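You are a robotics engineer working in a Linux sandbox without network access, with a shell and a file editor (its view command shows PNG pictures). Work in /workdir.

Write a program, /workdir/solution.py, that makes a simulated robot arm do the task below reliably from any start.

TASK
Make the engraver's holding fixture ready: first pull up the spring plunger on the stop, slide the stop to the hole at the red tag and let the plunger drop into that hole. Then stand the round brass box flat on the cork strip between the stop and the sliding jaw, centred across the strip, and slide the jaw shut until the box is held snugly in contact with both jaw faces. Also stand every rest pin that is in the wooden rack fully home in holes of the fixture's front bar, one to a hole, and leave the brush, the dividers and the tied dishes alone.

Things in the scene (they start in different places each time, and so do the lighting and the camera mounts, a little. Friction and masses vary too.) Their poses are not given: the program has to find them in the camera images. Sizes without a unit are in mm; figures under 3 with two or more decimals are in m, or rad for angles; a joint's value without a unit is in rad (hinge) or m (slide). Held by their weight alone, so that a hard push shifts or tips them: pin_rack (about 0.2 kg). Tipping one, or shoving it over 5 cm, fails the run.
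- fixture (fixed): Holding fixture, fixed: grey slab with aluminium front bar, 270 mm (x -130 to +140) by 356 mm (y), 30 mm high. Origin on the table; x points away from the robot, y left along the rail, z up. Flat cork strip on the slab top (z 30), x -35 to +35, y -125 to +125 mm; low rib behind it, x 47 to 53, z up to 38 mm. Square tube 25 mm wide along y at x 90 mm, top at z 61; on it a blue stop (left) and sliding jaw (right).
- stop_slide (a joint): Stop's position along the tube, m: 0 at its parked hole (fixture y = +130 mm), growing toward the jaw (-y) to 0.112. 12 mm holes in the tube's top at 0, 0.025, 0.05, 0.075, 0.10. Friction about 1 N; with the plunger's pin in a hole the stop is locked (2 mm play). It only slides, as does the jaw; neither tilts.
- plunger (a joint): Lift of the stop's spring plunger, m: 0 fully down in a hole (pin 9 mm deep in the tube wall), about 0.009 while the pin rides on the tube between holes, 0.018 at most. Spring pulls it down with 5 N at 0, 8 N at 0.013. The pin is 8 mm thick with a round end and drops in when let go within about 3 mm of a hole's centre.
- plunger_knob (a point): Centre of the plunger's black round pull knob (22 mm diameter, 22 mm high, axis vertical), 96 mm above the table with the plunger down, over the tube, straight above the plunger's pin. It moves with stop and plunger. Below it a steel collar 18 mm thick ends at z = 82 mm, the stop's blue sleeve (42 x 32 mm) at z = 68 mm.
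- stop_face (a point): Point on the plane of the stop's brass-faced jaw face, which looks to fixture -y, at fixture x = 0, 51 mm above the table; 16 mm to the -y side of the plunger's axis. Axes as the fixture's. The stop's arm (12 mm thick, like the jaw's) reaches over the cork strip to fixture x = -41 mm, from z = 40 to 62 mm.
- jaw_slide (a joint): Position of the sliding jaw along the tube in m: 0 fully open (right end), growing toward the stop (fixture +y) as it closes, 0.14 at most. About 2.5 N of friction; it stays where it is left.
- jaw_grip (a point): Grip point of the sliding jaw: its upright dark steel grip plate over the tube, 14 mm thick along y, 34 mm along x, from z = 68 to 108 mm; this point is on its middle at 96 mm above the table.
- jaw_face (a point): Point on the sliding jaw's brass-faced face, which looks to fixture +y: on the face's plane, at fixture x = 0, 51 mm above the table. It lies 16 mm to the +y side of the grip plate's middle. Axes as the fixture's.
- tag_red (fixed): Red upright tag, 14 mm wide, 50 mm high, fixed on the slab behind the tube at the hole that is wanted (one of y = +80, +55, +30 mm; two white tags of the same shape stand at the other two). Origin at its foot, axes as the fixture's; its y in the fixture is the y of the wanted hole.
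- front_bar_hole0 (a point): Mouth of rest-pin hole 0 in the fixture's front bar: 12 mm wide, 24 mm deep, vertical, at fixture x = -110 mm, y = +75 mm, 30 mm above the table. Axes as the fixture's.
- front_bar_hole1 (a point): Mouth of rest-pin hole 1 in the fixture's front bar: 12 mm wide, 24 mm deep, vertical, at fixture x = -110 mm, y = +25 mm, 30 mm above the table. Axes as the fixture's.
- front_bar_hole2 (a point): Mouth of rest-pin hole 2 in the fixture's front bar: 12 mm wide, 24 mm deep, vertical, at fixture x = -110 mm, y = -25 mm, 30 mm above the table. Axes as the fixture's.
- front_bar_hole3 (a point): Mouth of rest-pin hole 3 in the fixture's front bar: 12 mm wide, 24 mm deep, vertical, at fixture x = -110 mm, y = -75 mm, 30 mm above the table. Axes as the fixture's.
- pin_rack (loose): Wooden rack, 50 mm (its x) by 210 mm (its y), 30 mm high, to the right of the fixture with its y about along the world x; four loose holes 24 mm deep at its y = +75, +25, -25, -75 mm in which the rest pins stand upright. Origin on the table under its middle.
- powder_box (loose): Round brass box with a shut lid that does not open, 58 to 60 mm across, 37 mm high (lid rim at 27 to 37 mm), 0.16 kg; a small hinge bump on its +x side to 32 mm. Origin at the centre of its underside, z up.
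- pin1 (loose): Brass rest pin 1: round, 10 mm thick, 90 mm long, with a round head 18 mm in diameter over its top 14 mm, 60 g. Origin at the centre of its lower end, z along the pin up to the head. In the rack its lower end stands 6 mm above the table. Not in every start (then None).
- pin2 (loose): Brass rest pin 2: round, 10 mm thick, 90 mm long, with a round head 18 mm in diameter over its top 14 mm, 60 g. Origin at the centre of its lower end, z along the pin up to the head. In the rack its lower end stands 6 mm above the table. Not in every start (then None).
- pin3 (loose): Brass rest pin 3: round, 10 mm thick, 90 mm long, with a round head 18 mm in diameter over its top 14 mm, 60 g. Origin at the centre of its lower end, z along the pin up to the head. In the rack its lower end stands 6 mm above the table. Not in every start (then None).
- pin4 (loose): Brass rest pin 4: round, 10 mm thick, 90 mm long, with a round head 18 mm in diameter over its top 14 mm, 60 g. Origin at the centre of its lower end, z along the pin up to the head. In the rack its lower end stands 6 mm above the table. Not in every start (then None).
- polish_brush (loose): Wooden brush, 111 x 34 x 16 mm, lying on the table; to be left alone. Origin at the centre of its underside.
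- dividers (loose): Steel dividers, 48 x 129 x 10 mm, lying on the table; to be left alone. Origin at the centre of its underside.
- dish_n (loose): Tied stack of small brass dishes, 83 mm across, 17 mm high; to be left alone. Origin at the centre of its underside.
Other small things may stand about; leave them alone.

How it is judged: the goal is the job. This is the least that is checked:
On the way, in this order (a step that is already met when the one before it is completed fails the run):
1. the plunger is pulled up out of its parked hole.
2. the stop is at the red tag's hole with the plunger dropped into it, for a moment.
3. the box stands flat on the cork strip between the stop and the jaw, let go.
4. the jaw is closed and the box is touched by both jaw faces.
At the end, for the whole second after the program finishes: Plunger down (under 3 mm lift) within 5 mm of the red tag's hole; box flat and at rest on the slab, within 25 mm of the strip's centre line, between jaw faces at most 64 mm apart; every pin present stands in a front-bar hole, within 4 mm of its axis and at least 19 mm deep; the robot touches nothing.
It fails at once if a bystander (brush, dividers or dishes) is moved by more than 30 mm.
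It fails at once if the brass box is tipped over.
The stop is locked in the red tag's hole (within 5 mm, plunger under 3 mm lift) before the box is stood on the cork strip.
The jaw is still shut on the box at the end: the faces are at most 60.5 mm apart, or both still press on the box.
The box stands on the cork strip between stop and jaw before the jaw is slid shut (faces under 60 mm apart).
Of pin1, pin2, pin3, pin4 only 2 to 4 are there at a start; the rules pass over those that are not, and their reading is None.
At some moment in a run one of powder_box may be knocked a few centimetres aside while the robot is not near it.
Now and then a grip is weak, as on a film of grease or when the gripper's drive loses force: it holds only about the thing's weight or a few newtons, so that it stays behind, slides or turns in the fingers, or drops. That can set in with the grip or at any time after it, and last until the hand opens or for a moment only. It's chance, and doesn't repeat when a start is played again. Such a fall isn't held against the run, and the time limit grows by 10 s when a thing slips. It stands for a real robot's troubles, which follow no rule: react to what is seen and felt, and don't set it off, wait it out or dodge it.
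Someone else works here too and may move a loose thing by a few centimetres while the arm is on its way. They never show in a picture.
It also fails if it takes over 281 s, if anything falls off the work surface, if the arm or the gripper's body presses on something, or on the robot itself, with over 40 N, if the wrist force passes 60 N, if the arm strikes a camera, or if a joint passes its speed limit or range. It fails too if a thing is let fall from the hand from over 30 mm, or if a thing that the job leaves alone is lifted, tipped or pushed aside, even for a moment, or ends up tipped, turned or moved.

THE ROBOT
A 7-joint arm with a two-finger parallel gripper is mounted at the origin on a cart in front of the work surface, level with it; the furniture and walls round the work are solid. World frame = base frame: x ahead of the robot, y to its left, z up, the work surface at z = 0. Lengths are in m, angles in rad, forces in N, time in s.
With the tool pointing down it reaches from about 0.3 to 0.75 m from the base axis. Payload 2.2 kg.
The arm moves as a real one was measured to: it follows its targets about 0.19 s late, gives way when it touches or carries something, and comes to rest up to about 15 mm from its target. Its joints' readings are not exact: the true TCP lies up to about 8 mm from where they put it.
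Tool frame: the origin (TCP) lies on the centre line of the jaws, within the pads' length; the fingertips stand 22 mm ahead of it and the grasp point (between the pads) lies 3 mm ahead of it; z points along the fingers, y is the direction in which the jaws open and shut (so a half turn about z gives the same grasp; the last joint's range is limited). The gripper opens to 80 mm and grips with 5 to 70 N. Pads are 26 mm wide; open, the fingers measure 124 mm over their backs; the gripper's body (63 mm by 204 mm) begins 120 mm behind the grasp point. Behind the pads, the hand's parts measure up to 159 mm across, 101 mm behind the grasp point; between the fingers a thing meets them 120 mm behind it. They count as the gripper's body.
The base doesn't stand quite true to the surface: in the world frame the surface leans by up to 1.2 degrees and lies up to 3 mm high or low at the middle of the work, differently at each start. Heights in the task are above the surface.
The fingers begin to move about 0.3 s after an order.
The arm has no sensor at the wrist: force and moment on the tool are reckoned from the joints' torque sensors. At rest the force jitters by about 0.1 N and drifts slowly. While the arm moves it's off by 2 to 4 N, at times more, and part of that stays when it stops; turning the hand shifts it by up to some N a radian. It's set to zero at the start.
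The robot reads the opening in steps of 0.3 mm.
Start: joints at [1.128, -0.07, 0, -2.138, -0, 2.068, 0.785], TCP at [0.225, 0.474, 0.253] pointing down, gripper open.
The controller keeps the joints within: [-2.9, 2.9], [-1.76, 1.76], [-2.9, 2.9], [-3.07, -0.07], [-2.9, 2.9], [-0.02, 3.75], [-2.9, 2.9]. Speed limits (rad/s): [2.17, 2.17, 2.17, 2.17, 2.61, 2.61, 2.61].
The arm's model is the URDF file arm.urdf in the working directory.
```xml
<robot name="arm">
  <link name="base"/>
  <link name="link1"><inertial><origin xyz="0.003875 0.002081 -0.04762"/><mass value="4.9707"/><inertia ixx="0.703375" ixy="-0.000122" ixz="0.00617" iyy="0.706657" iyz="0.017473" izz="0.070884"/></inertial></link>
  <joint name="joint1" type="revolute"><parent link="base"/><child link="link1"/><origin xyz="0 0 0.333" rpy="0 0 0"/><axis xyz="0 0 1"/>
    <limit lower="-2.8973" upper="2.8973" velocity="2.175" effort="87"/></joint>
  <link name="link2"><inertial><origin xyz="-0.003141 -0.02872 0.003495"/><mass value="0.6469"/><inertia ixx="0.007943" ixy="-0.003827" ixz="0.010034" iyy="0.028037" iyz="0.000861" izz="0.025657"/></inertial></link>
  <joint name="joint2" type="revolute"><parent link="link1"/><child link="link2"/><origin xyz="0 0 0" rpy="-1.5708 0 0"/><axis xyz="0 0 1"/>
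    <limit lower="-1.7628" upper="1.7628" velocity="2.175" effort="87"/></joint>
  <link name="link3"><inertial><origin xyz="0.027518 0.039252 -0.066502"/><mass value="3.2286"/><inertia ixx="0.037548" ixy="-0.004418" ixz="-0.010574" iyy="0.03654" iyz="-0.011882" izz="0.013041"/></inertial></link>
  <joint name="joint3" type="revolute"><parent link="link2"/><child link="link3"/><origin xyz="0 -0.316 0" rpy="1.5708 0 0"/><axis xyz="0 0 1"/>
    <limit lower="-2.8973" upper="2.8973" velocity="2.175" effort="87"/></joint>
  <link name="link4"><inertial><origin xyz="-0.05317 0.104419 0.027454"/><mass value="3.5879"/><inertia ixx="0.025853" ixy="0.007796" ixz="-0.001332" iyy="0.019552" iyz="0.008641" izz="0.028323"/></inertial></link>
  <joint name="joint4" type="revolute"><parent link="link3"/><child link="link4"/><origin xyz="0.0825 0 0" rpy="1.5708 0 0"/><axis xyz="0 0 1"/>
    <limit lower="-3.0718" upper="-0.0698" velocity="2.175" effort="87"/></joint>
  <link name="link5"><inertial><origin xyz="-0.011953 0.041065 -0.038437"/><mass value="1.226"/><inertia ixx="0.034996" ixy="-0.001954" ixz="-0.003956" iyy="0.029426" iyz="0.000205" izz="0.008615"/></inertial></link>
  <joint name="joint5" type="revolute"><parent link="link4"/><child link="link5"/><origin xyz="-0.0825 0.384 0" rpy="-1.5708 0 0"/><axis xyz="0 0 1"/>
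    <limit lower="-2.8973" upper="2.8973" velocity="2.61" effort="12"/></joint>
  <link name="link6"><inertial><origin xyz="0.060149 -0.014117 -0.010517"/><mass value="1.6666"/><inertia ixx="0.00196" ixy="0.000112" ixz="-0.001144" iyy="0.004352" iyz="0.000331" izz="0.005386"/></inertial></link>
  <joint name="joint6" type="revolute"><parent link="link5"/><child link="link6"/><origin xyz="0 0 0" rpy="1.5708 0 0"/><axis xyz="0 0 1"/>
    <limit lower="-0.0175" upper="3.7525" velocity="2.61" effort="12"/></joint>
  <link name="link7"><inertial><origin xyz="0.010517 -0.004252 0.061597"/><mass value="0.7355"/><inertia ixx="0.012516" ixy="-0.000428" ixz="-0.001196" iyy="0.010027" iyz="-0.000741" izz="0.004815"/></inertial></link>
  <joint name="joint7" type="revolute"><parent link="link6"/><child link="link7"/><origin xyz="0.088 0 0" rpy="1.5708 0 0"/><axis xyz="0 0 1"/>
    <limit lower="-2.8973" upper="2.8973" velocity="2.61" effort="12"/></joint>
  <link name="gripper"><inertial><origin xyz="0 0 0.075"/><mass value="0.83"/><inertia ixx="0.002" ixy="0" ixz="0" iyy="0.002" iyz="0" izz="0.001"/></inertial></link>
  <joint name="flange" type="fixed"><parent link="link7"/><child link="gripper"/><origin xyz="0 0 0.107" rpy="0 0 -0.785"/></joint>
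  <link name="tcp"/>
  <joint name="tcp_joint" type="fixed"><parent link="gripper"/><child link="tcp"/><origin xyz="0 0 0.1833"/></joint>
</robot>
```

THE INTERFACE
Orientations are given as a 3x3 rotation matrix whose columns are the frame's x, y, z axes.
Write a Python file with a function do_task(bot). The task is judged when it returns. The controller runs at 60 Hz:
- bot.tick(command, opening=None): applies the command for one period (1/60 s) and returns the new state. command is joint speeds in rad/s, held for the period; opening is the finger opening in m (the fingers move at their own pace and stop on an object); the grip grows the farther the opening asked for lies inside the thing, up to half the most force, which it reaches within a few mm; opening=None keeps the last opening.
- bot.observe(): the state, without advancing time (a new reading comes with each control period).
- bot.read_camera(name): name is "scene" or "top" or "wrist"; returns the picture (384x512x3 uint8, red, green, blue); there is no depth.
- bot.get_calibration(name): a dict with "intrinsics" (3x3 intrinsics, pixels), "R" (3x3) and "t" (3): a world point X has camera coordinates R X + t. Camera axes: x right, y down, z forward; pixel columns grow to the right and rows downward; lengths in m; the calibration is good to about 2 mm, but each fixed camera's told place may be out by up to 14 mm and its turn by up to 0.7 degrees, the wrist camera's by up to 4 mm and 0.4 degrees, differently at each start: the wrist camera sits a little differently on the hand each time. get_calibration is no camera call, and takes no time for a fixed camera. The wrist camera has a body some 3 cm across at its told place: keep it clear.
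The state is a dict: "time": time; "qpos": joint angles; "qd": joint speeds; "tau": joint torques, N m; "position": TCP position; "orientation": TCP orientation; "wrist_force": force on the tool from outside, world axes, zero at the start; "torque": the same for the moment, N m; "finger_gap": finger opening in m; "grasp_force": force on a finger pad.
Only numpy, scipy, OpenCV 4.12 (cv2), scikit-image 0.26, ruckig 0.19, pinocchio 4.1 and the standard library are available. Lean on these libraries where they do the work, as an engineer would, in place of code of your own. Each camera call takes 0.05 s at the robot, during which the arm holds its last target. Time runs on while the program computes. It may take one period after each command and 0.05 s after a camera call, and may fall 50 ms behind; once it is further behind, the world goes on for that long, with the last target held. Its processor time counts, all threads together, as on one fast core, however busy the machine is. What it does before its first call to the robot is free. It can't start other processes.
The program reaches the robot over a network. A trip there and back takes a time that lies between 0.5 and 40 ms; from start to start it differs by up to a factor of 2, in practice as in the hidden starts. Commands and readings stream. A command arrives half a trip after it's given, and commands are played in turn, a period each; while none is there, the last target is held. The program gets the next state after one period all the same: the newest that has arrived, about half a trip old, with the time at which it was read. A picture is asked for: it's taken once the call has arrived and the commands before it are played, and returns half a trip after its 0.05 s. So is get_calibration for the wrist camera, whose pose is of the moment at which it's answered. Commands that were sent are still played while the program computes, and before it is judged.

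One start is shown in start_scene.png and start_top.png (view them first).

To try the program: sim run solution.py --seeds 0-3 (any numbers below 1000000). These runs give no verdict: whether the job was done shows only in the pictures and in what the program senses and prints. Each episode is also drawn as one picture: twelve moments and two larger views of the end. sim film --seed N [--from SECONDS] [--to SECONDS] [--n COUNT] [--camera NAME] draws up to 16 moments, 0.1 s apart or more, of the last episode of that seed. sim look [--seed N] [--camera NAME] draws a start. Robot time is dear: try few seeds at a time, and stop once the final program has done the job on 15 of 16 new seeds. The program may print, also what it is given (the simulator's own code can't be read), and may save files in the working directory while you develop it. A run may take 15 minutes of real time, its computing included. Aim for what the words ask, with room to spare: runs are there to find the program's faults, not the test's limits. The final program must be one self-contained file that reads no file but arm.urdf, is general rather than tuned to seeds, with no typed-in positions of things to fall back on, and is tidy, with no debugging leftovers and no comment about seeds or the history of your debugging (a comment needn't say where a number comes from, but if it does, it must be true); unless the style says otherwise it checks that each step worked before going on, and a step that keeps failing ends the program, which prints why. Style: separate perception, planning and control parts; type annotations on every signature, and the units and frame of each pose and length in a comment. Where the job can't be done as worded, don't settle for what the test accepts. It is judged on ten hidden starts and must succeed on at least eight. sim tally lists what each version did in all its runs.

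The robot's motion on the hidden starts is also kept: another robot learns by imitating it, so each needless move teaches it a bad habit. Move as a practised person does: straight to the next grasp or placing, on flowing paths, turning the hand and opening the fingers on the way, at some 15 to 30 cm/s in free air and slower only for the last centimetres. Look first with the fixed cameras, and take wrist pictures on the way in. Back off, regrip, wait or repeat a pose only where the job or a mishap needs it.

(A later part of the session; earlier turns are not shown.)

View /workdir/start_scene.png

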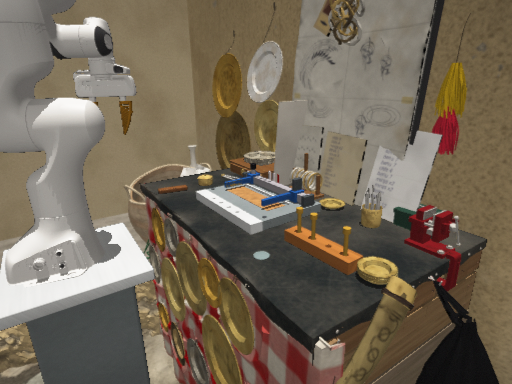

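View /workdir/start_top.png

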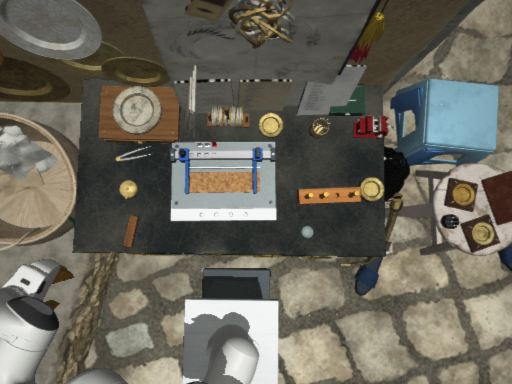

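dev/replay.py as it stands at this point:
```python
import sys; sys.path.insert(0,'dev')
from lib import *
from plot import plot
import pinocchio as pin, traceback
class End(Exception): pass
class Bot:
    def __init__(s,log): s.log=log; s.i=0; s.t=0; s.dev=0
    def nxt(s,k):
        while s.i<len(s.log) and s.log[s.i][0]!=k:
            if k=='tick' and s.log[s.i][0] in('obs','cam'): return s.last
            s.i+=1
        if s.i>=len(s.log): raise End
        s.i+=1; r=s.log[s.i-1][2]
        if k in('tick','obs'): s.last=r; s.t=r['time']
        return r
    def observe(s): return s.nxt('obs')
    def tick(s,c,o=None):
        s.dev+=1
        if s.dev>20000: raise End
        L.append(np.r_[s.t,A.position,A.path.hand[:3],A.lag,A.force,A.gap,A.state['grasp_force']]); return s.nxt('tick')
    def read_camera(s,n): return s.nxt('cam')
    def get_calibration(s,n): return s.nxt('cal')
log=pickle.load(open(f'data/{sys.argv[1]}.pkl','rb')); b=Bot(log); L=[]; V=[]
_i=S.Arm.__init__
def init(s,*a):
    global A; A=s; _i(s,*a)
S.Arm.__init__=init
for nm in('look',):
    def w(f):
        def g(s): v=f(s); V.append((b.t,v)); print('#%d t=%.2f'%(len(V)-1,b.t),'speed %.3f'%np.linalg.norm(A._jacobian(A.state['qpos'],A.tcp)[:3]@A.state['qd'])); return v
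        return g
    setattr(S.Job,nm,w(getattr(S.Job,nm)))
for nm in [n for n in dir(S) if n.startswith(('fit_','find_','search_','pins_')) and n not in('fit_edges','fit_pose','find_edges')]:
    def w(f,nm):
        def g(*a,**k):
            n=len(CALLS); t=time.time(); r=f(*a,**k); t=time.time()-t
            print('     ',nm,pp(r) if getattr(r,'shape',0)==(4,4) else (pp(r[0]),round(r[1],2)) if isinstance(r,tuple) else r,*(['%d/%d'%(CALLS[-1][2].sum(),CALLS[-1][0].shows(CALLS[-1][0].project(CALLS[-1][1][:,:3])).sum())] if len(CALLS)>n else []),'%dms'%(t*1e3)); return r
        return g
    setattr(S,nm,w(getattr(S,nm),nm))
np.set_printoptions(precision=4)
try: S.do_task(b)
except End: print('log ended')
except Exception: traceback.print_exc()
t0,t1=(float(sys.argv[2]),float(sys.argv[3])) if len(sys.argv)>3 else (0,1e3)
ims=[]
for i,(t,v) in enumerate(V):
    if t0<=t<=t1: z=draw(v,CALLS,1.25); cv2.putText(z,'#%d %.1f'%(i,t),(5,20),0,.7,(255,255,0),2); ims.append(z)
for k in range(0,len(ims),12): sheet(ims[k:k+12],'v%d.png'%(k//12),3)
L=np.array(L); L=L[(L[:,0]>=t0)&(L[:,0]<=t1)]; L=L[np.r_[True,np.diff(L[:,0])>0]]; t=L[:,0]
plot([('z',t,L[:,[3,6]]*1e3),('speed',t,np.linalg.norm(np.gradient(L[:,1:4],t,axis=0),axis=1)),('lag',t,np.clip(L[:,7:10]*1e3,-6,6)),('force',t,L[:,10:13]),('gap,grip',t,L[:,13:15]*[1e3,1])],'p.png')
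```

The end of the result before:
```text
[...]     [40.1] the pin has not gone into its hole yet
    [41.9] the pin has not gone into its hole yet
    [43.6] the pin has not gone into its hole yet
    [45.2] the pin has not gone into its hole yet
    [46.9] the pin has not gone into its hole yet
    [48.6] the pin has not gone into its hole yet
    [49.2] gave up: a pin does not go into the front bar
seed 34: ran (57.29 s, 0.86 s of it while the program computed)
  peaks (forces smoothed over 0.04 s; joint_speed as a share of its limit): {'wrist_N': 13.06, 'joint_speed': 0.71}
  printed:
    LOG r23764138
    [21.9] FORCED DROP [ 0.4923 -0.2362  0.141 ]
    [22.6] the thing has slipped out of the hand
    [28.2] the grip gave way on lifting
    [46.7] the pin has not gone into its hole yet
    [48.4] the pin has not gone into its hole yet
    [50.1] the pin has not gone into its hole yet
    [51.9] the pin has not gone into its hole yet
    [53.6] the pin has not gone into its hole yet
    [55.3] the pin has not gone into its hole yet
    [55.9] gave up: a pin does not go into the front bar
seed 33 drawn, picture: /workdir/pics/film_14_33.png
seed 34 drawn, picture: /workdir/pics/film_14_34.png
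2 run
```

```bash
cd /workdir && python dev/replay.py r23764125 23 44 | awk '/^#/{split($2,a,"=");t=a[2]} t>22' | grep -v "hue_of\|fit_rack\|pins_shown"
```

View /workdir/v0.png

View /workdir/p.png

```bash
cd /workdir && sim film --seed 33 --from 38.5 --to 42 --n 8 --camera wrist
```

```text
#12 t=24.72 speed 0.003
      fit_fixture [547.1, -21.9, 2.1, -1.19, 1.27, -6.38] 173/181 6ms
      fit_fixture [547.2, -22.0, 2.4, -1.08, 1.19, -6.4] 174/181 5ms
      search_rack None 19ms
      fit_fixture [547.2, -22.0, 2.4, -1.05, 1.15, -6.4] 174/181 6ms
      find_lying_pin ([596.1, 187.8, -2.2, 0.09, 1.7, 84.31], 0.12) 77ms
      find_lying_pin ([469.4, -57.6, 34.7, -1.61, 0.41, -73.1], 0.91) 75ms
      find_lying_pin ([469.4, -57.6, 34.7, -1.61, 0.41, -73.1], 0.89) 78ms
#13 t=25.55 speed 0.172
      find_lying_pin ([468.8, -59.6, 34.7, -1.61, 0.41, -73.1], 0.94) 84ms
      find_lying_pin ([469.1, -60.6, 34.7, -1.61, 0.41, -73.1], 0.91) 83ms
#14 t=26.12 speed 0.134
      find_lying_pin ([468.8, -59.6, 34.7, -1.61, 0.41, -73.1], 0.9) 83ms
      find_lying_pin ([468.8, -59.6, 34.7, -1.61, 0.41, -73.1], 0.89) 83ms
#15 t=32.95 speed 0.152
      find_lying_pin ([531.1, 354.4, -3.7, 0.0, 1.68, 78.59], 0.75) 83ms
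#16 t=33.72 speed 0.070
      find_lying_pin ([527.8, 351.8, -3.6, 0.05, 1.69, 81.59], 0.78) 91ms
#17 t=38.35 speed 0.049
      fit_fixture [542.9, -28.6, -0.9, -1.49, 1.2, -6.66] 124/141 5ms
      fit_held_pin [-14.2, -0.0, 13.1, 167.72, 0.18, -64.53] 30/35 4ms
#18 t=39.12 speed 0.089
      fit_fixture [542.8, -26.3, -2.3, -1.39, 0.99, -6.4] 109/145 5ms
      fit_held_pin [-13.7, 0.2, 12.7, 168.04, 0.06, -64.23] 34/35 4ms
#19 t=39.42 speed 0.003
      fit_fixture [543.0, -25.9, -0.9, -1.4, 0.94, -6.33] 106/145 5ms
      fit_held_pin [-13.2, 0.2, 11.8, 168.31, 0.07, -63.5] 34/35 4ms
the pin has not gone into its hole yet
#20 t=40.78 speed 0.007
      fit_fixture [543.5, -25.7, -0.6, -1.49, 1.03, -6.19] 101/138 6ms
      fit_held_pin [-13.8, 0.2, 12.4, 168.02, 0.12, -64.02] 33/35 4ms
#21 t=41.14 speed 0.005
      fit_fixture [544.0, -26.6, -1.0, -1.51, 0.95, -6.22] 103/144 5ms
      fit_held_pin [-13.5, 0.2, 12.4, 168.02, 0.11, -64.05] 34/35 5ms
the pin has not gone into its hole yet
#22 t=42.51 speed 0.005
      fit_fixture [543.6, -25.6, -0.6, -1.59, 1.0, -6.1] 100/138 5ms
      fit_held_pin [-13.6, 0.2, 12.2, 168.14, 0.1, -63.76] 34/35 4ms
#23 t=42.86 speed 0.014
      fit_fixture [543.6, -26.2, -0.8, -1.55, 0.92, -6.2] 107/146 5ms
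      fit_held_pin [-13.7, 0.2, 12.6, 167.89, 0.1, -64.44] 34/35 4ms
the pin has not gone into its hole yet
#24 t=44.21 speed 0.001
      fit_fixture [543.6, -25.7, -0.6, -1.57, 1.0, -6.13] 101/138 5ms
      fit_held_pin [-13.5, 0.2, 12.2, 168.19, 0.1, -63.66] 33/35 4ms
#25 t=44.56 speed 0.021
      fit_fixture [543.3, -26.0, -0.8, -1.56, 0.9, -6.18] 106/145 5ms
      fit_held_pin [-13.6, 0.2, 12.4, 167.97, 0.09, -64.28] 33/35 4ms
the pin has not gone into its hole yet
#26 t=45.88 speed 0.006
      fit_fixture [543.5, -25.7, -0.5, -1.6, 0.92, -6.09] 94/138 6ms
      fit_held_pin [-13.1, 0.2, 11.6, 168.44, 0.09, -63.06] 34/35 4ms
#27 t=46.23 speed 0.013
      fit_fixture [543.6, -26.1, -0.7, -1.56, 0.91, -6.18] 106/144 5ms
      fit_held_pin [-13.5, 0.2, 12.4, 168.08, 0.12, -63.87] 34/35 4ms
the pin has not gone into its hole yet
#28 t=47.58 speed 0.005
      fit_fixture [543.6, -25.6, -0.6, -1.6, 0.98, -6.07] 96/138 6ms
      fit_held_pin [-13.1, 0.2, 11.7, 168.41, 0.11, -63.04] 34/35 4ms
#29 t=47.93 speed 0.021
      fit_fixture [543.4, -26.1, -0.8, -1.56, 0.91, -6.2] 109/146 5ms
      fit_held_pin [-13.8, 0.3, 12.6, 168.03, 0.06, -64.24] 34/35 4ms
the pin has not gone into its hole yet
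gave up: a pin does not go into the front bar
```

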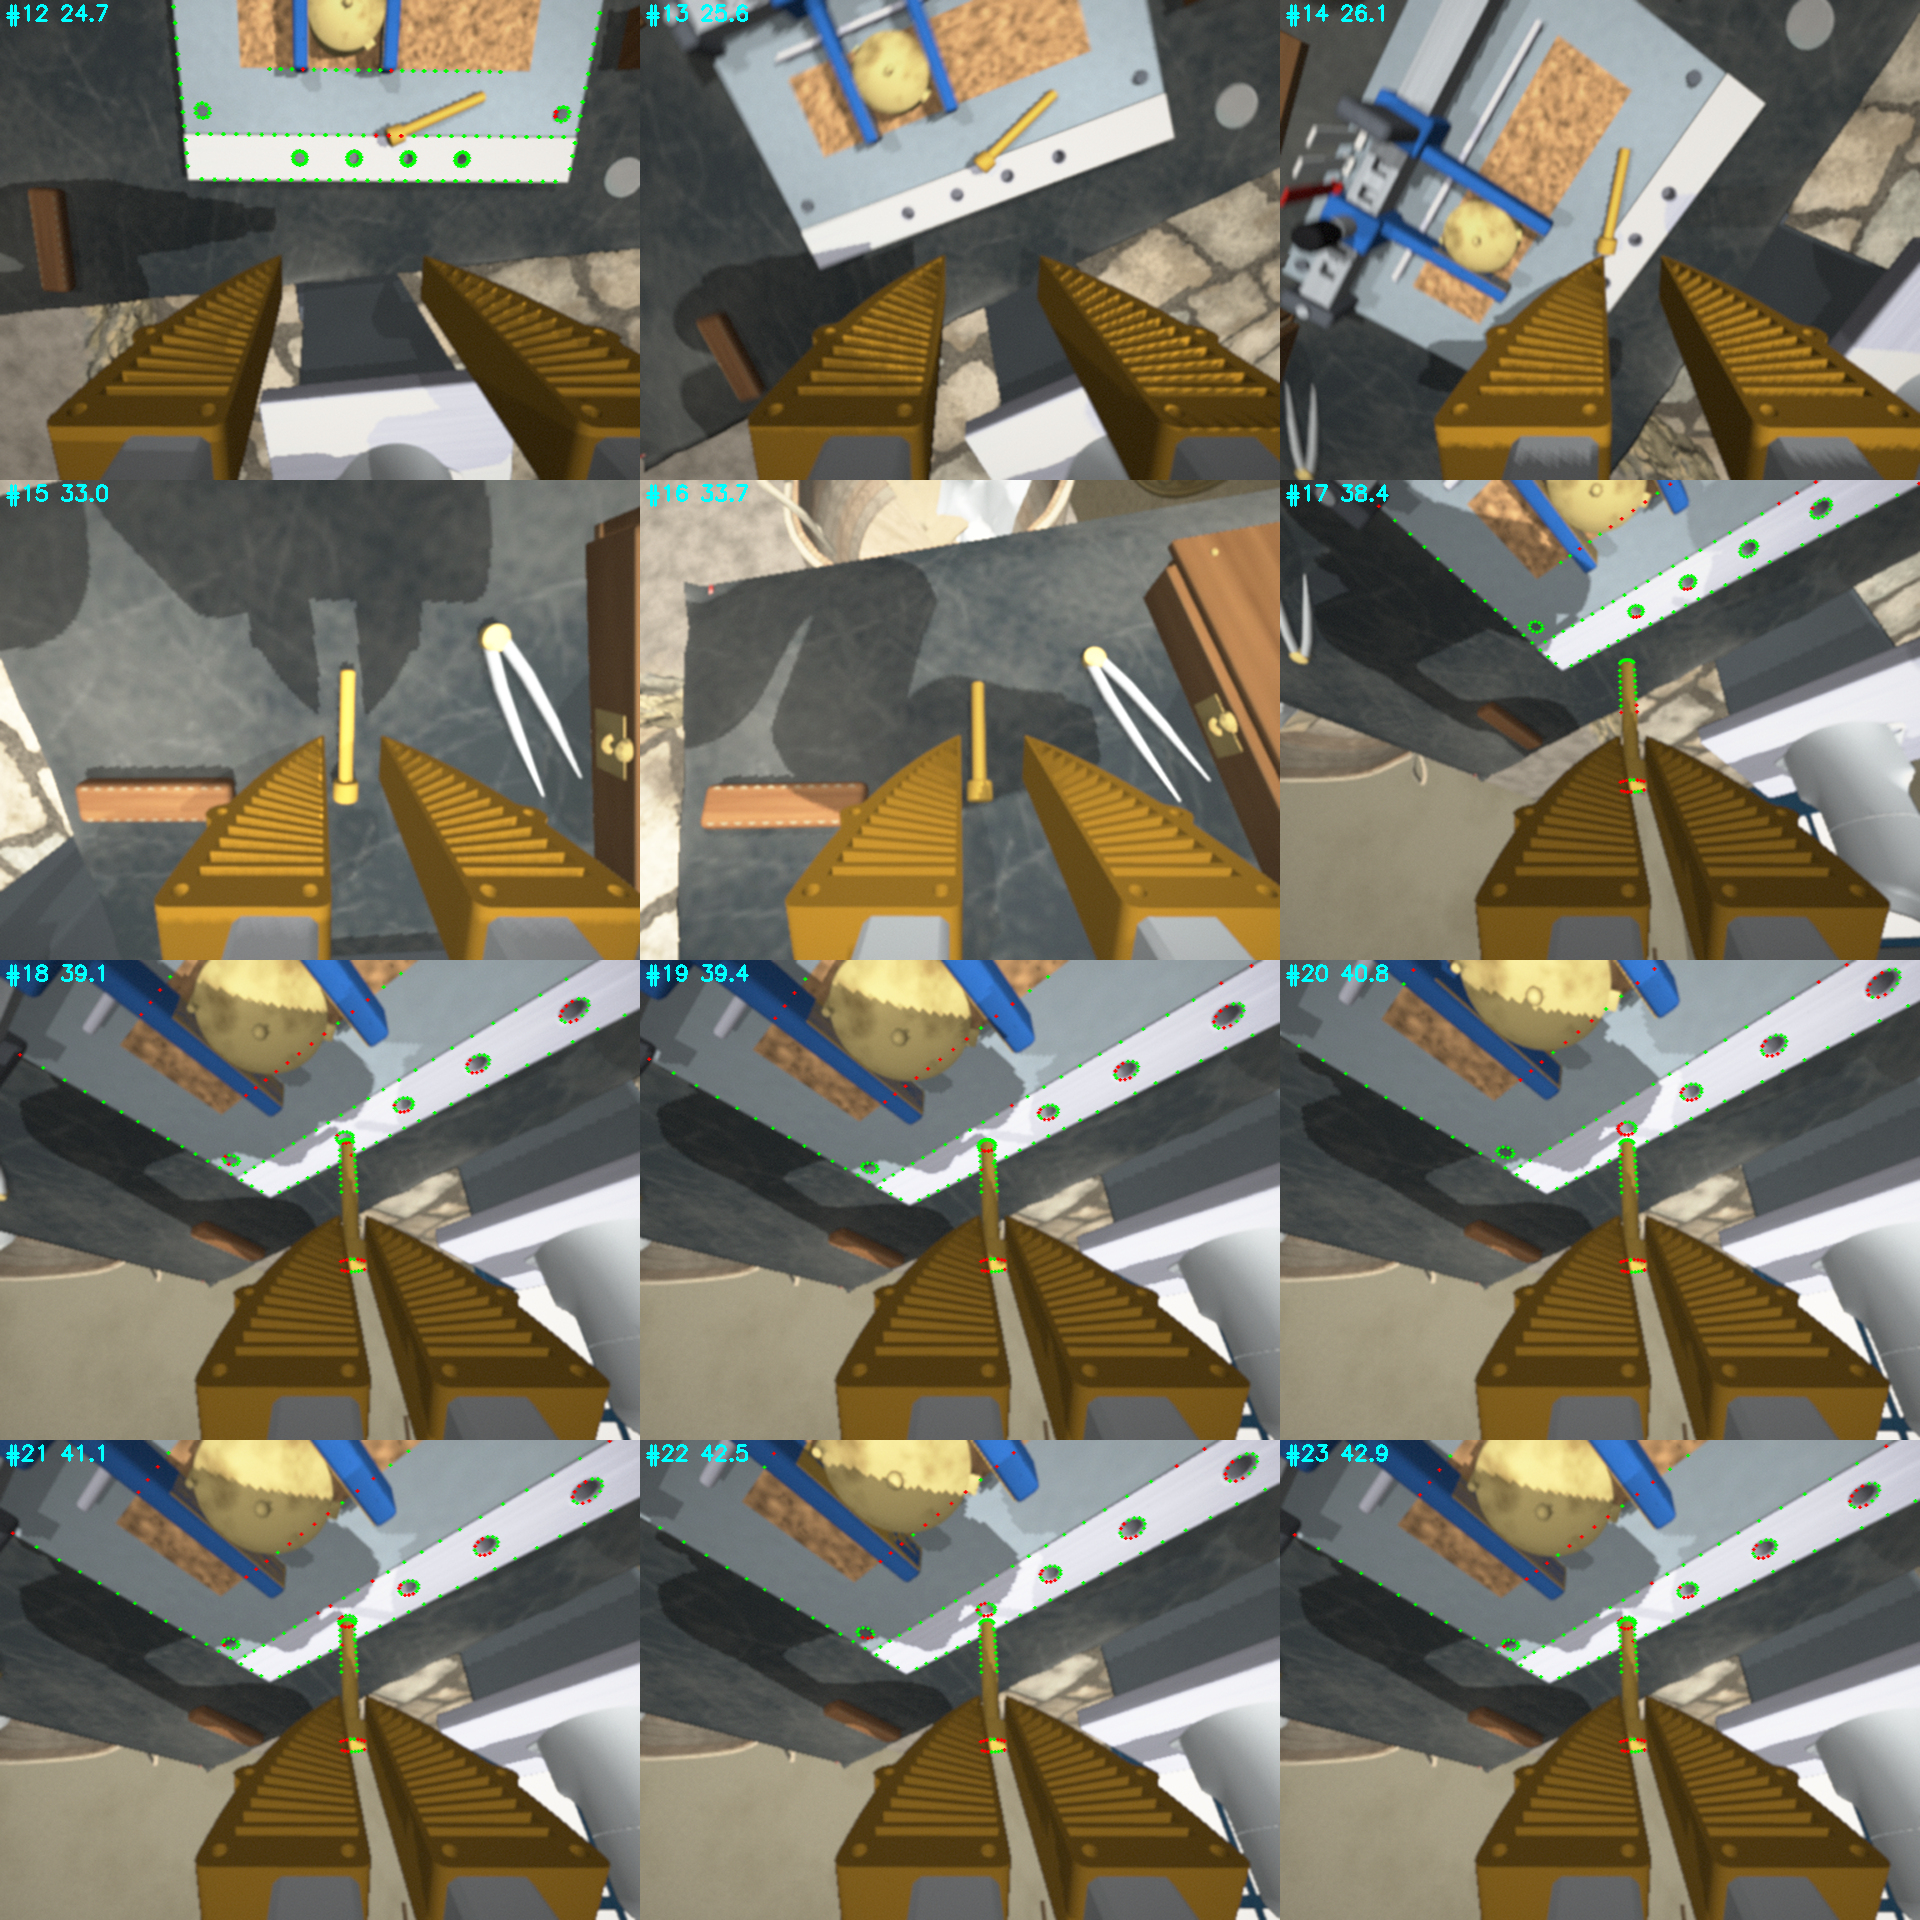

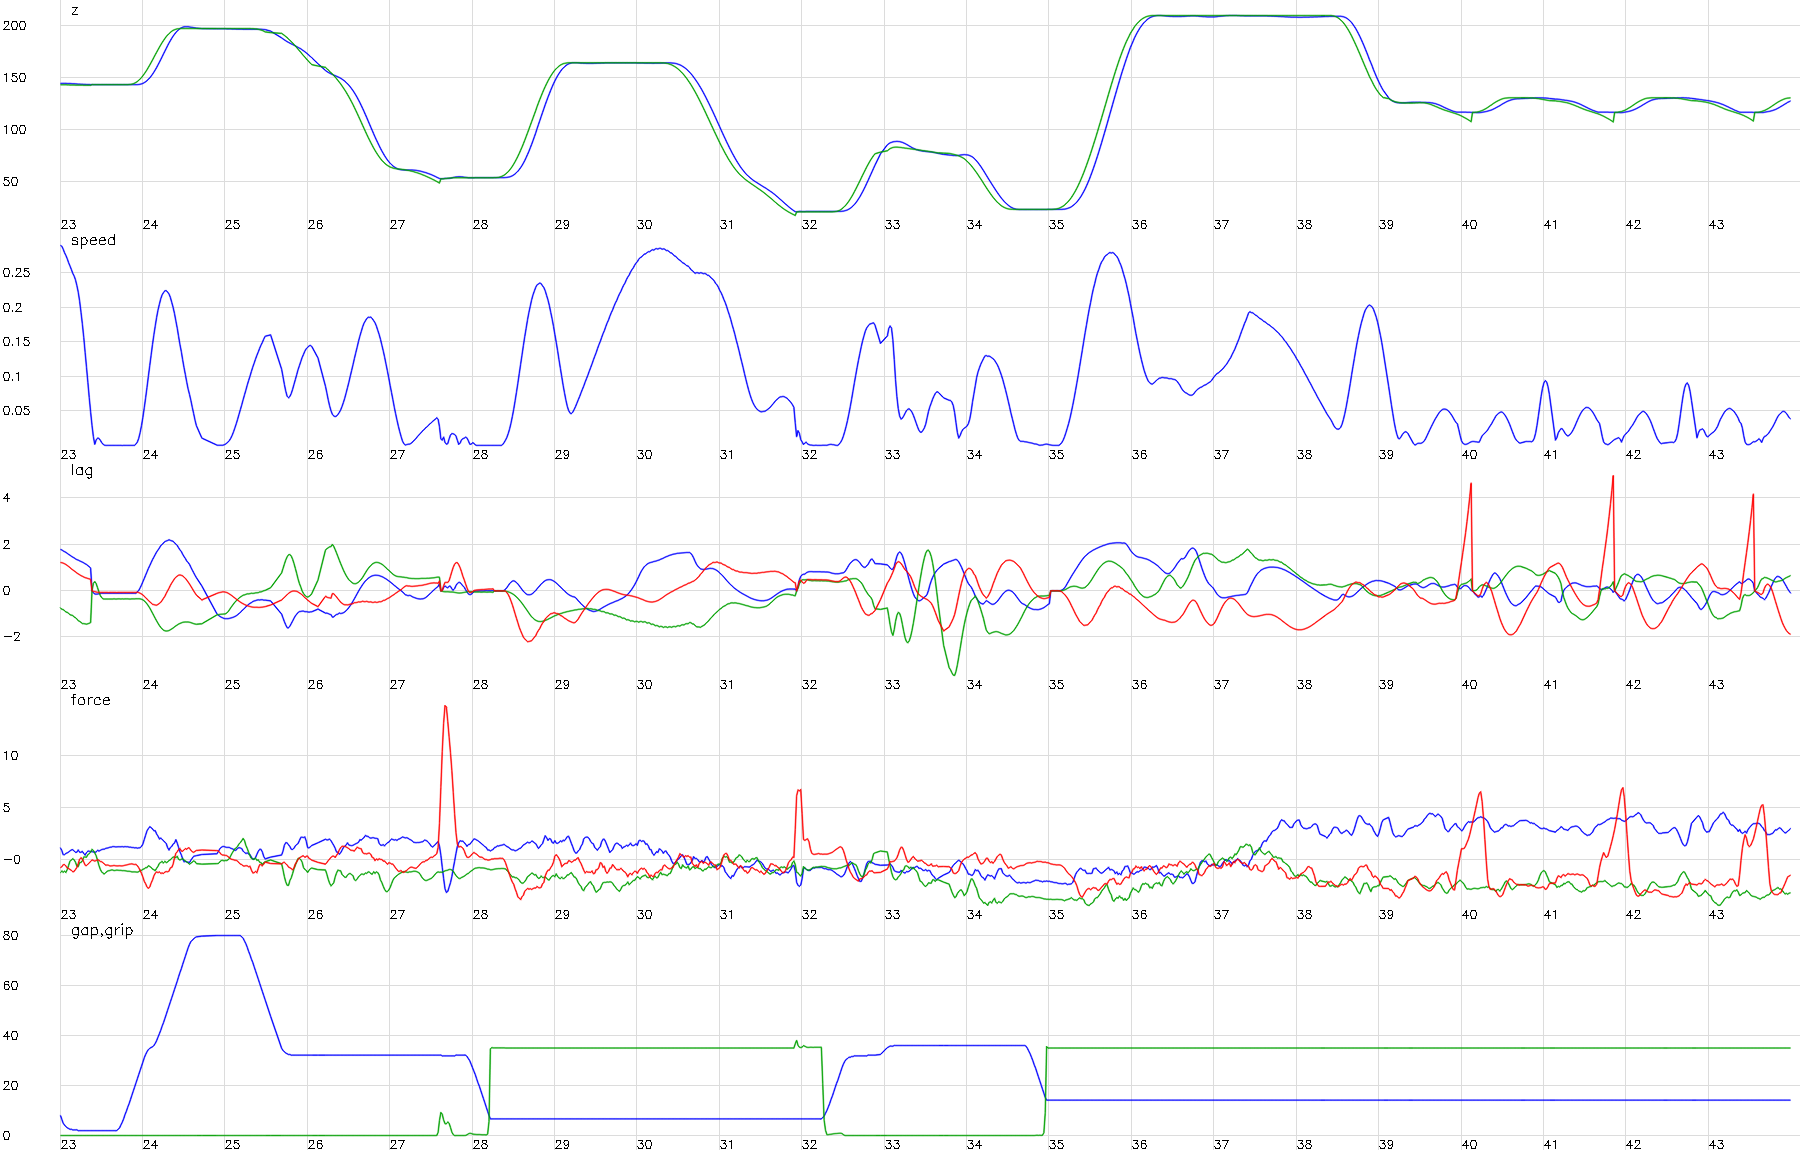

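```text
picture: /workdir/pics/part_0_33.png
```

```bash
cd /workdir && cat > dev/t10.py <<'E'
import sys,io,contextlib; sys.path.insert(0,'dev')
src=open('dev/replay.py').read().split("np.set_printoptions(precision=4)")[0]
exec(src)
R=[]; ins=S.insertion; cur={}
def f(scene,held,eye,place,above): cur.update(scene=scene,held=held,place=place,eye=eye); return ins(scene,held,eye,place,above)
S.insertion=f
sc=S.scooped
def g(s): r=sc(s); cur['nom']=r; return r
S.scooped=g
ot=Bot.tick
def tick(s,c,o=None):
    if 'nom' in cur and 'held' in cur:
        M=np.linalg.inv(cur['scene'].fixture@cur['place'])@A.pose
        R.append(np.r_[s.t,S.apply(M@cur['held'],(0,0,-.09))*1e3,np.degrees((M@cur['held'])[:2,2]),S.apply(M@cur['nom'],(0,0,-.09))*1e3,np.degrees((M@cur['nom'])[:2,2]),A.state['wrist_force']])
    return ot(s,c,o)
Bot.tick=tick
with contextlib.redirect_stdout(io.StringIO()):
    try: S.do_task(b)
    except End: pass
np.set_printoptions(precision=1,suppress=True,linewidth=200)
for r in R[::3]:
    if r[3]<7 and r[0]<R[0][0]+float(sys.argv[2]): print('%.2f'%r[0],r[1:4],r[4:6],r[6:9],r[9:11],r[11:])
E
python dev/t10.py r23764125 6; echo; python dev/t10.py r23764138 4.5; echo;  python dev/t10.py r22763095 10
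```

View /workdir/pics/part_0_33.png

```text
39.68 [7.  1.3 6.3] [0.1 0. ] [8.3 1.8 8.9] [-0.6 -0.1] [ 4.1 -2.  -1.4]
39.73 [5.5 0.9 4.8] [0.1 0. ] [6.7 1.3 7.5] [-0.6 -0.1] [ 3.7 -2.5 -1.4]
39.78 [3.8 0.4 3. ] [0.  0.1] [5.1 0.8 5.6] [-0.6 -0. ] [ 2.6 -3.2 -1.7]
39.83 [ 2.  -0.   1.1] [0.  0.1] [3.3 0.4 3.8] [-0.6 -0. ] [ 2.9 -3.1 -2.2]
39.88 [ 0.3 -0.2 -0.5] [0.  0.1] [1.6 0.2 2.1] [-0.6 -0. ] [ 3.1 -2.4 -2.8]
39.93 [-1.1 -0.3 -1.8] [0.  0.1] [0.1 0.1 0.9] [-0.6 -0. ] [ 3.4 -2.   1.4]
39.98 [-2.7 -0.1 -1.8] [0.2 0. ] [-1.4  0.3  0.8] [-0.5 -0.1] [ 2.7 -2.1  0.7]
40.03 [-3.  -0.  -1.8] [0.2 0. ] [-1.7  0.4  0.8] [-0.4 -0.1] [ 3.6 -2.6  1.6]
40.08 [-3.  -0.  -1.9] [0.2 0. ] [-1.8  0.4  0.7] [-0.4 -0.1] [ 3.7 -2.7  2.9]
40.13 [-3.2 -0.1 -2.1] [0.2 0. ] [-1.9  0.3  0.5] [-0.4 -0.1] [ 3.6 -2.8  4.9]
40.18 [-3.4 -0.2 -2.3] [ 0.2 -0. ] [-2.1  0.2  0.4] [-0.4 -0.1] [ 4.3 -2.7  6.5]
40.23 [-3.6 -0.1 -2.2] [ 0.3 -0. ] [-2.3  0.4  0.4] [-0.4 -0.2] [ 4.2 -2.5  5.8]
40.28 [-3.4  0.1 -1.5] [ 0.2 -0.1] [-2.2  0.5  1.2] [-0.4 -0.2] [ 3.8 -2.8 -2.8]
40.33 [-3.   0.5 -0.5] [ 0.2 -0.2] [-1.7  0.9  2.1] [-0.5 -0.3] [ 2.9 -2.4 -2.4]
40.38 [-2.6  0.8  0.9] [ 0.1 -0.2] [-1.3  1.2  3.6] [-0.6 -0.3] [ 2.6 -2.2 -3. ]
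40.43 [-2.6  0.9  2.9] [ 0.  -0.2] [-1.3  1.3  5.6] [-0.6 -0.3] [ 2.7 -2.6 -3.8]
40.48 [-3.   0.8  5.3] [ 0.1 -0.2] [-1.7  1.2  7.9] [-0.6 -0.3] [ 3.7 -2.2 -2.9]
41.44 [ 6.5 -0.2  5.6] [-0.   0.2] [7.8 0.3 8.5] [-0.3 -0. ] [ 2.5 -3.  -1.5]
41.49 [ 4.9 -0.5  3.7] [-0.   0.2] [ 6.2 -0.   6.6] [-0.3 -0. ] [ 2.3 -3.1 -1.8]
41.54 [ 3.1 -0.7  1.7] [-0.   0.2] [ 4.4 -0.2  4.6] [-0.3 -0. ] [ 2.5 -2.7 -2.8]

45.79 [10.5 -0.8  6.8] [0.3 0.3] [ 9.2 -3.2  9.2] [0.6 1.7] [-1.7  2.6  0.9]
46.20 [8.6 0.7 6.8] [0.1 0.1] [ 7.2 -1.6  9.2] [0.3 1.5] [-0.9  1.7  1. ]
46.25 [7.1 0.7 5.6] [0.  0.1] [ 5.7 -1.7  7.9] [0.3 1.5] [-1.7  2.2  1.3]
46.30 [5.3 0.5 3.9] [0.  0.1] [ 3.9 -1.8  6.2] [0.3 1.5] [-0.   0.8  0.9]
46.35 [3.2 0.3 2. ] [0.  0.1] [ 1.9 -2.   4.4] [0.3 1.5] [-0.2  1.4  0.9]
46.40 [1.2 0.2 0.2] [0.  0.1] [-0.2 -2.2  2.6] [0.3 1.5] [-0.7  2.   0.3]
46.45 [-0.5 -0.  -1.3] [0.  0.1] [-1.9 -2.4  1.1] [0.3 1.5] [0.  2.5 0.4]
46.50 [-1.9 -0.1 -2.4] [0.1 0.1] [-3.3 -2.5 -0.1] [0.3 1.5] [-0.3  2.2  3.7]
46.55 [-3.2 -0.1 -2.6] [0.2 0. ] [-4.6 -2.5 -0.2] [0.4 1.4] [-0.6  2.5  4.7]
46.60 [-3.3 -0.1 -2.6] [0.2 0. ] [-4.7 -2.5 -0.3] [0.4 1.4] [0.3 2.2 4.8]
46.65 [-3.4 -0.1 -2.7] [0.2 0. ] [-4.8 -2.5 -0.3] [0.5 1.4] [0.8 2.3 5.6]

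39.67 [8.5 0.7 6.8] [-0.3  0.1] [ 8.3 -1.2  8.9] [-0.1  1.2] [-0.2 -2.8 -1.4]
39.73 [7.3 0.6 5.6] [-0.3  0.1] [ 7.1 -1.2  7.6] [-0.1  1.2] [-0.2 -3.8 -1.2]
39.77 [5.8 0.6 3.9] [-0.3  0.1] [ 5.6 -1.3  5.9] [-0.1  1.2] [-0.7 -3.7 -1.5]
39.83 [4.  0.5 2. ] [-0.3  0.1] [ 3.9 -1.4  4. ] [-0.1  1.2] [-0.3 -2.8 -2.2]
39.88 [2.4 0.3 0.2] [-0.3  0.1] [ 2.2 -1.5  2.2] [-0.1  1.2] [-1.4 -3.6 -2.5]
39.92 [ 0.9  0.2 -1.4] [-0.3  0.1] [ 0.7 -1.6  0.7] [-0.1  1.2] [-2.1 -3.  -1.8]
39.98 [-0.8  0.3 -1.7] [-0.2  0. ] [-1.  -1.5  0.3] [0.  1.2] [-1.  -4.4  1.4]
40.02 [-1.4  0.3 -1.7] [-0.1  0. ] [-1.5 -1.6  0.4] [0.1 1.2] [-1.3 -4.2  0.6]
40.08 [-1.3  0.3 -1.8] [-0.1  0. ] [-1.5 -1.6  0.3] [0.1 1.1] [-0.7 -4.4  1.7]
40.12 [-1.4  0.2 -1.9] [-0.1  0. ] [-1.6 -1.6  0.2] [0.1 1.1] [-0.8 -4.3  3.5]
40.17 [-1.7  0.1 -2. ] [-0.1 -0. ] [-1.8 -1.7  0. ] [0.1 1.1] [-1.2 -4.5  5.6]
40.23 [-1.8  0.1 -2.1] [-0.1 -0. ] [-2.  -1.8 -0.1] [0.1 1.1] [-1.3 -3.8  7.2]
40.27 [-1.8  0.1 -1.6] [-0.1 -0. ] [-2.  -1.7  0.5] [0.1 1.1] [-1.2 -4.3 -1.3]
40.33 [-1.3  0.4 -0.8] [-0.2 -0.1] [-1.5 -1.4  1.3] [0. 1.] [-1.3 -3.3 -4.2]
40.38 [-0.8  0.8  0.4] [-0.3 -0.2] [-0.9 -1.1  2.5] [-0.1  1. ] [-0.8 -4.1 -3.8]
40.42 [-0.6  1.   2.2] [-0.3 -0.2] [-0.8 -0.9  4.3] [-0.1  1. ] [-0.5 -3.9 -4.4]
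40.48 [-0.9  1.   4.4] [-0.3 -0.2] [-1.  -0.9  6.5] [-0.1  1. ] [-0.6 -3.6 -3.7]
40.52 [-1.4  0.8  6.8] [-0.3 -0.2] [-1.6 -1.   8.8] [-0.1  1. ] [-1.  -4.2 -2.5]
41.42 [7.4 0.6 6.2] [-0.3  0. ] [ 7.1 -1.4  8.2] [-0.   1.3] [ 1.  -3.1 -3.2]
41.48 [6.2 0.2 4.3] [-0.3  0.1] [ 5.9 -1.8  6.3] [-0.   1.4] [-0.3 -3.2 -2.1]
41.52 [ 4.6 -0.2  2.2] [-0.3  0.1] [ 4.3 -2.3  4.2] [-0.1  1.4] [-1.1 -2.7 -3.2]
41.58 [ 3.  -0.6  0.3] [-0.3  0.2] [ 2.7 -2.7  2.3] [-0.1  1.5] [ 0.7 -2.3 -3. ]
41.62 [ 1.5 -0.8 -1.4] [-0.3  0.2] [ 1.2 -2.9  0.6] [-0.1  1.5] [-0.  -2.9  0.7]
41.67 [-0.3 -0.5 -1.5] [-0.2  0.2] [-0.6 -2.6  0.6] [0.1 1.5] [-1.4 -3.3  0.6]
41.73 [-0.8 -0.4 -1.4] [-0.2  0.1] [-1.1 -2.4  0.6] [0.1 1.4] [-1.3 -3.3  0.3]
41.77 [-0.9 -0.3 -1.6] [-0.2  0.1] [-1.2 -2.4  0.5] [0.1 1.4] [-1.3 -3.8  1.9]
41.83 [-1.2 -0.3 -1.7] [-0.2  0.1] [-1.5 -2.3  0.3] [0.1 1.4] [-0.9 -3.6  4.3]
41.88 [-1.7 -0.1 -1.8] [-0.1  0.1] [-2.  -2.2  0.2] [0.2 1.3] [-1.2 -4.2  6.3]
41.92 [-1.9 -0.1 -1.6] [-0.1  0. ] [-2.2 -2.1  0.4] [0.2 1.3] [-1.1 -4.   0.9]
41.98 [-1.5  0.1 -0.9] [-0.1 -0. ] [-1.8 -1.9  1.1] [0.1 1.3] [-1.8 -3.6 -2.1]
42.02 [-0.9  0.5  0.2] [-0.2 -0.1] [-1.2 -1.6  2.2] [0.  1.2] [-0.8 -3.7 -3.4]
42.08 [-0.6  0.7  1.9] [-0.3 -0.1] [-0.9 -1.3  3.9] [-0.1  1.2] [-0.2 -4.5 -4.2]
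42.12 [-0.7  0.8  4.1] [-0.3 -0.1] [-1.  -1.2  6.1] [-0.1  1.2] [-0.2 -4.1 -3.9]
42.17 [-1.   0.7  6.6] [-0.3 -0.1] [-1.3 -1.3  8.6] [-0.   1.2] [-1.1 -3.7 -2.9]
43.08 [ 8.2 -0.2  6.5] [-0.4  0.2] [ 7.8 -2.1  8.5] [0.1 1.3] [-0.2 -2.7 -2.8]
43.12 [ 7.  -0.6  4.7] [-0.4  0.2] [ 6.6 -2.4  6.7] [0.1 1.3] [-0.2 -3.5 -2.2]
43.17 [ 5.5 -0.9  2.7] [-0.4  0.2] [ 5.1 -2.7  4.8] [0.1 1.3] [-0.5 -2.4 -1.5]
43.23 [ 3.7 -1.   0.8] [-0.4  0.2] [ 3.3 -2.8  2.8] [0.1 1.3] [-0.2 -3.2 -0.8]
43.27 [ 2.  -1.  -0.9] [-0.4  0.2] [ 1.6 -2.8  1.1] [0.1 1.3] [-0.9 -2.5 -0.6]
43.33 [ 0.2 -0.8 -1.6] [-0.3  0.2] [-0.2 -2.6  0.5] [0.2 1.3] [-1.8 -2.9  3.5]
43.38 [-0.8 -0.5 -1.5] [-0.2  0.2] [-1.2 -2.4  0.6] [0.2 1.3] [-1.2 -3.4 -0.8]
43.42 [-1.  -0.4 -1.6] [-0.2  0.1] [-1.3 -2.3  0.5] [0.2 1.2] [-1.  -3.9  1.1]
43.48 [-1.2 -0.3 -1.6] [-0.2  0.1] [-1.6 -2.2  0.4] [0.3 1.2] [-1.  -3.9  2.9]
43.52 [-1.6 -0.2 -1.8] [-0.1  0.1] [-2.  -2.1  0.3] [0.3 1.2] [-1.  -3.8  5.1]
43.58 [-2.2 -0.1 -1.9] [-0.1  0. ] [-2.6 -1.9  0.1] [0.4 1.1] [-1.3 -3.8  7.1]
43.62 [-2.4 -0.1 -1.6] [-0.  0.] [-2.8 -1.9  0.5] [0.4 1.1] [-1.3 -4.3 -0.1]
43.67 [-2.   0.2 -0.9] [-0.1 -0. ] [-2.4 -1.6  1.2] [0.3 1.1] [-1.9 -3.1 -3.6]
43.73 [-1.4  0.5  0.2] [-0.2 -0.1] [-1.8 -1.3  2.2] [0.2 1. ] [-2.2 -3.1 -3.7]
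43.77 [-0.9  0.8  1.8] [-0.3 -0.1] [-1.3 -1.   3.8] [0.1 1. ] [-1.7 -2.3 -4.3]
43.83 [-0.9  0.9  3.9] [-0.3 -0.2] [-1.3 -0.9  6. ] [0.1 0.9] [-2.6 -2.7 -4.3]
43.88 [-1.3  0.8  6.3] [-0.3 -0.1] [-1.7 -1.   8.4] [0.1 1. ] [-0.8 -2.5 -4.3]
44.78 [8.3 0.3 6.2] [-0.3  0. ] [ 8.1 -1.6  8.2] [-0.1  1.2] [ 0.9 -2.1 -2.6]
44.83 [ 7.1 -0.   4.4] [-0.3  0.1] [ 6.8 -1.9  6.4] [-0.1  1.3] [-0.4 -2.9 -2.4]
44.88 [ 5.5 -0.5  2.4] [-0.3  0.2] [ 5.2 -2.4  4.4] [-0.1  1.4] [-1.4 -3.9 -2.8]
44.93 [ 3.7 -0.9  0.4] [-0.4  0.2] [ 3.5 -2.8  2.5] [-0.1  1.4] [-1.2 -3.6 -2.4]
44.98 [ 2.1 -1.1 -1.2] [-0.4  0.3] [ 1.8 -3.   0.8] [-0.1  1.5] [-1.3 -2.8 -2.7]
45.03 [ 0.1 -1.  -1.6] [-0.3  0.3] [-0.2 -2.9  0.4] [0.  1.5] [-1.5 -2.5  0.2]
45.08 [-0.7 -0.8 -1.6] [-0.2  0.2] [-1.  -2.7  0.5] [0.  1.4] [-1.7 -3.  -2. ]
45.13 [-0.4 -0.5 -2.3] [-0.4  0.2] [-0.7 -2.4 -0.3] [-0.1  1.4] [-0.7 -3.2 -3.3]
45.18 [-0.  -0.4 -3.8] [-0.5  0.1] [-0.3 -2.3 -1.7] [-0.2  1.3] [-0.5 -3.1 -2.2]
45.23 [-0.1 -0.4 -5.9] [-0.5  0.1] [-0.4 -2.3 -3.8] [-0.2  1.3] [ 0.2 -2.8 -2.6]
45.28 [-0.4 -0.6 -8.5] [-0.5  0.1] [-0.7 -2.5 -6.4] [-0.2  1.3] [-0.8 -1.8 -3.1]
45.33 [ -0.7  -0.7 -11.5] [-0.5  0. ] [-1.  -2.6 -9.5] [-0.2  1.3] [-1.1 -1.7 -2.8]
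45.38 [ -0.9  -0.8 -14.7] [-0.4  0. ] [ -1.2  -2.7 -12.7] [-0.2  1.2] [-0.5 -1.4 -2. ]
45.43 [ -1.   -0.7 -17.9] [-0.4  0. ] [ -1.3  -2.6 -15.8] [-0.1  1.2] [-0.8 -1.3 -3.3]
45.48 [ -1.   -0.6 -20.9] [-0.4  0. ] [ -1.3  -2.5 -18.8] [-0.1  1.2] [-0.5 -2.4 -2.3]
45.53 [ -1.1  -0.5 -23.6] [-0.4  0. ] [ -1.3  -2.4 -21.5] [-0.1  1.2] [-1.1 -2.1 -3. ]
45.58 [ -1.2  -0.5 -25.8] [-0.4  0. ] [ -1.5  -2.4 -23.7] [-0.1  1.3] [-1.5 -3.3  7. ]
45.63 [ -1.7  -0.1 -25.7] [-0.3  0. ] [ -2.   -2.  -23.6] [0.  1.2] [-2.1 -2.8  3.6]
```

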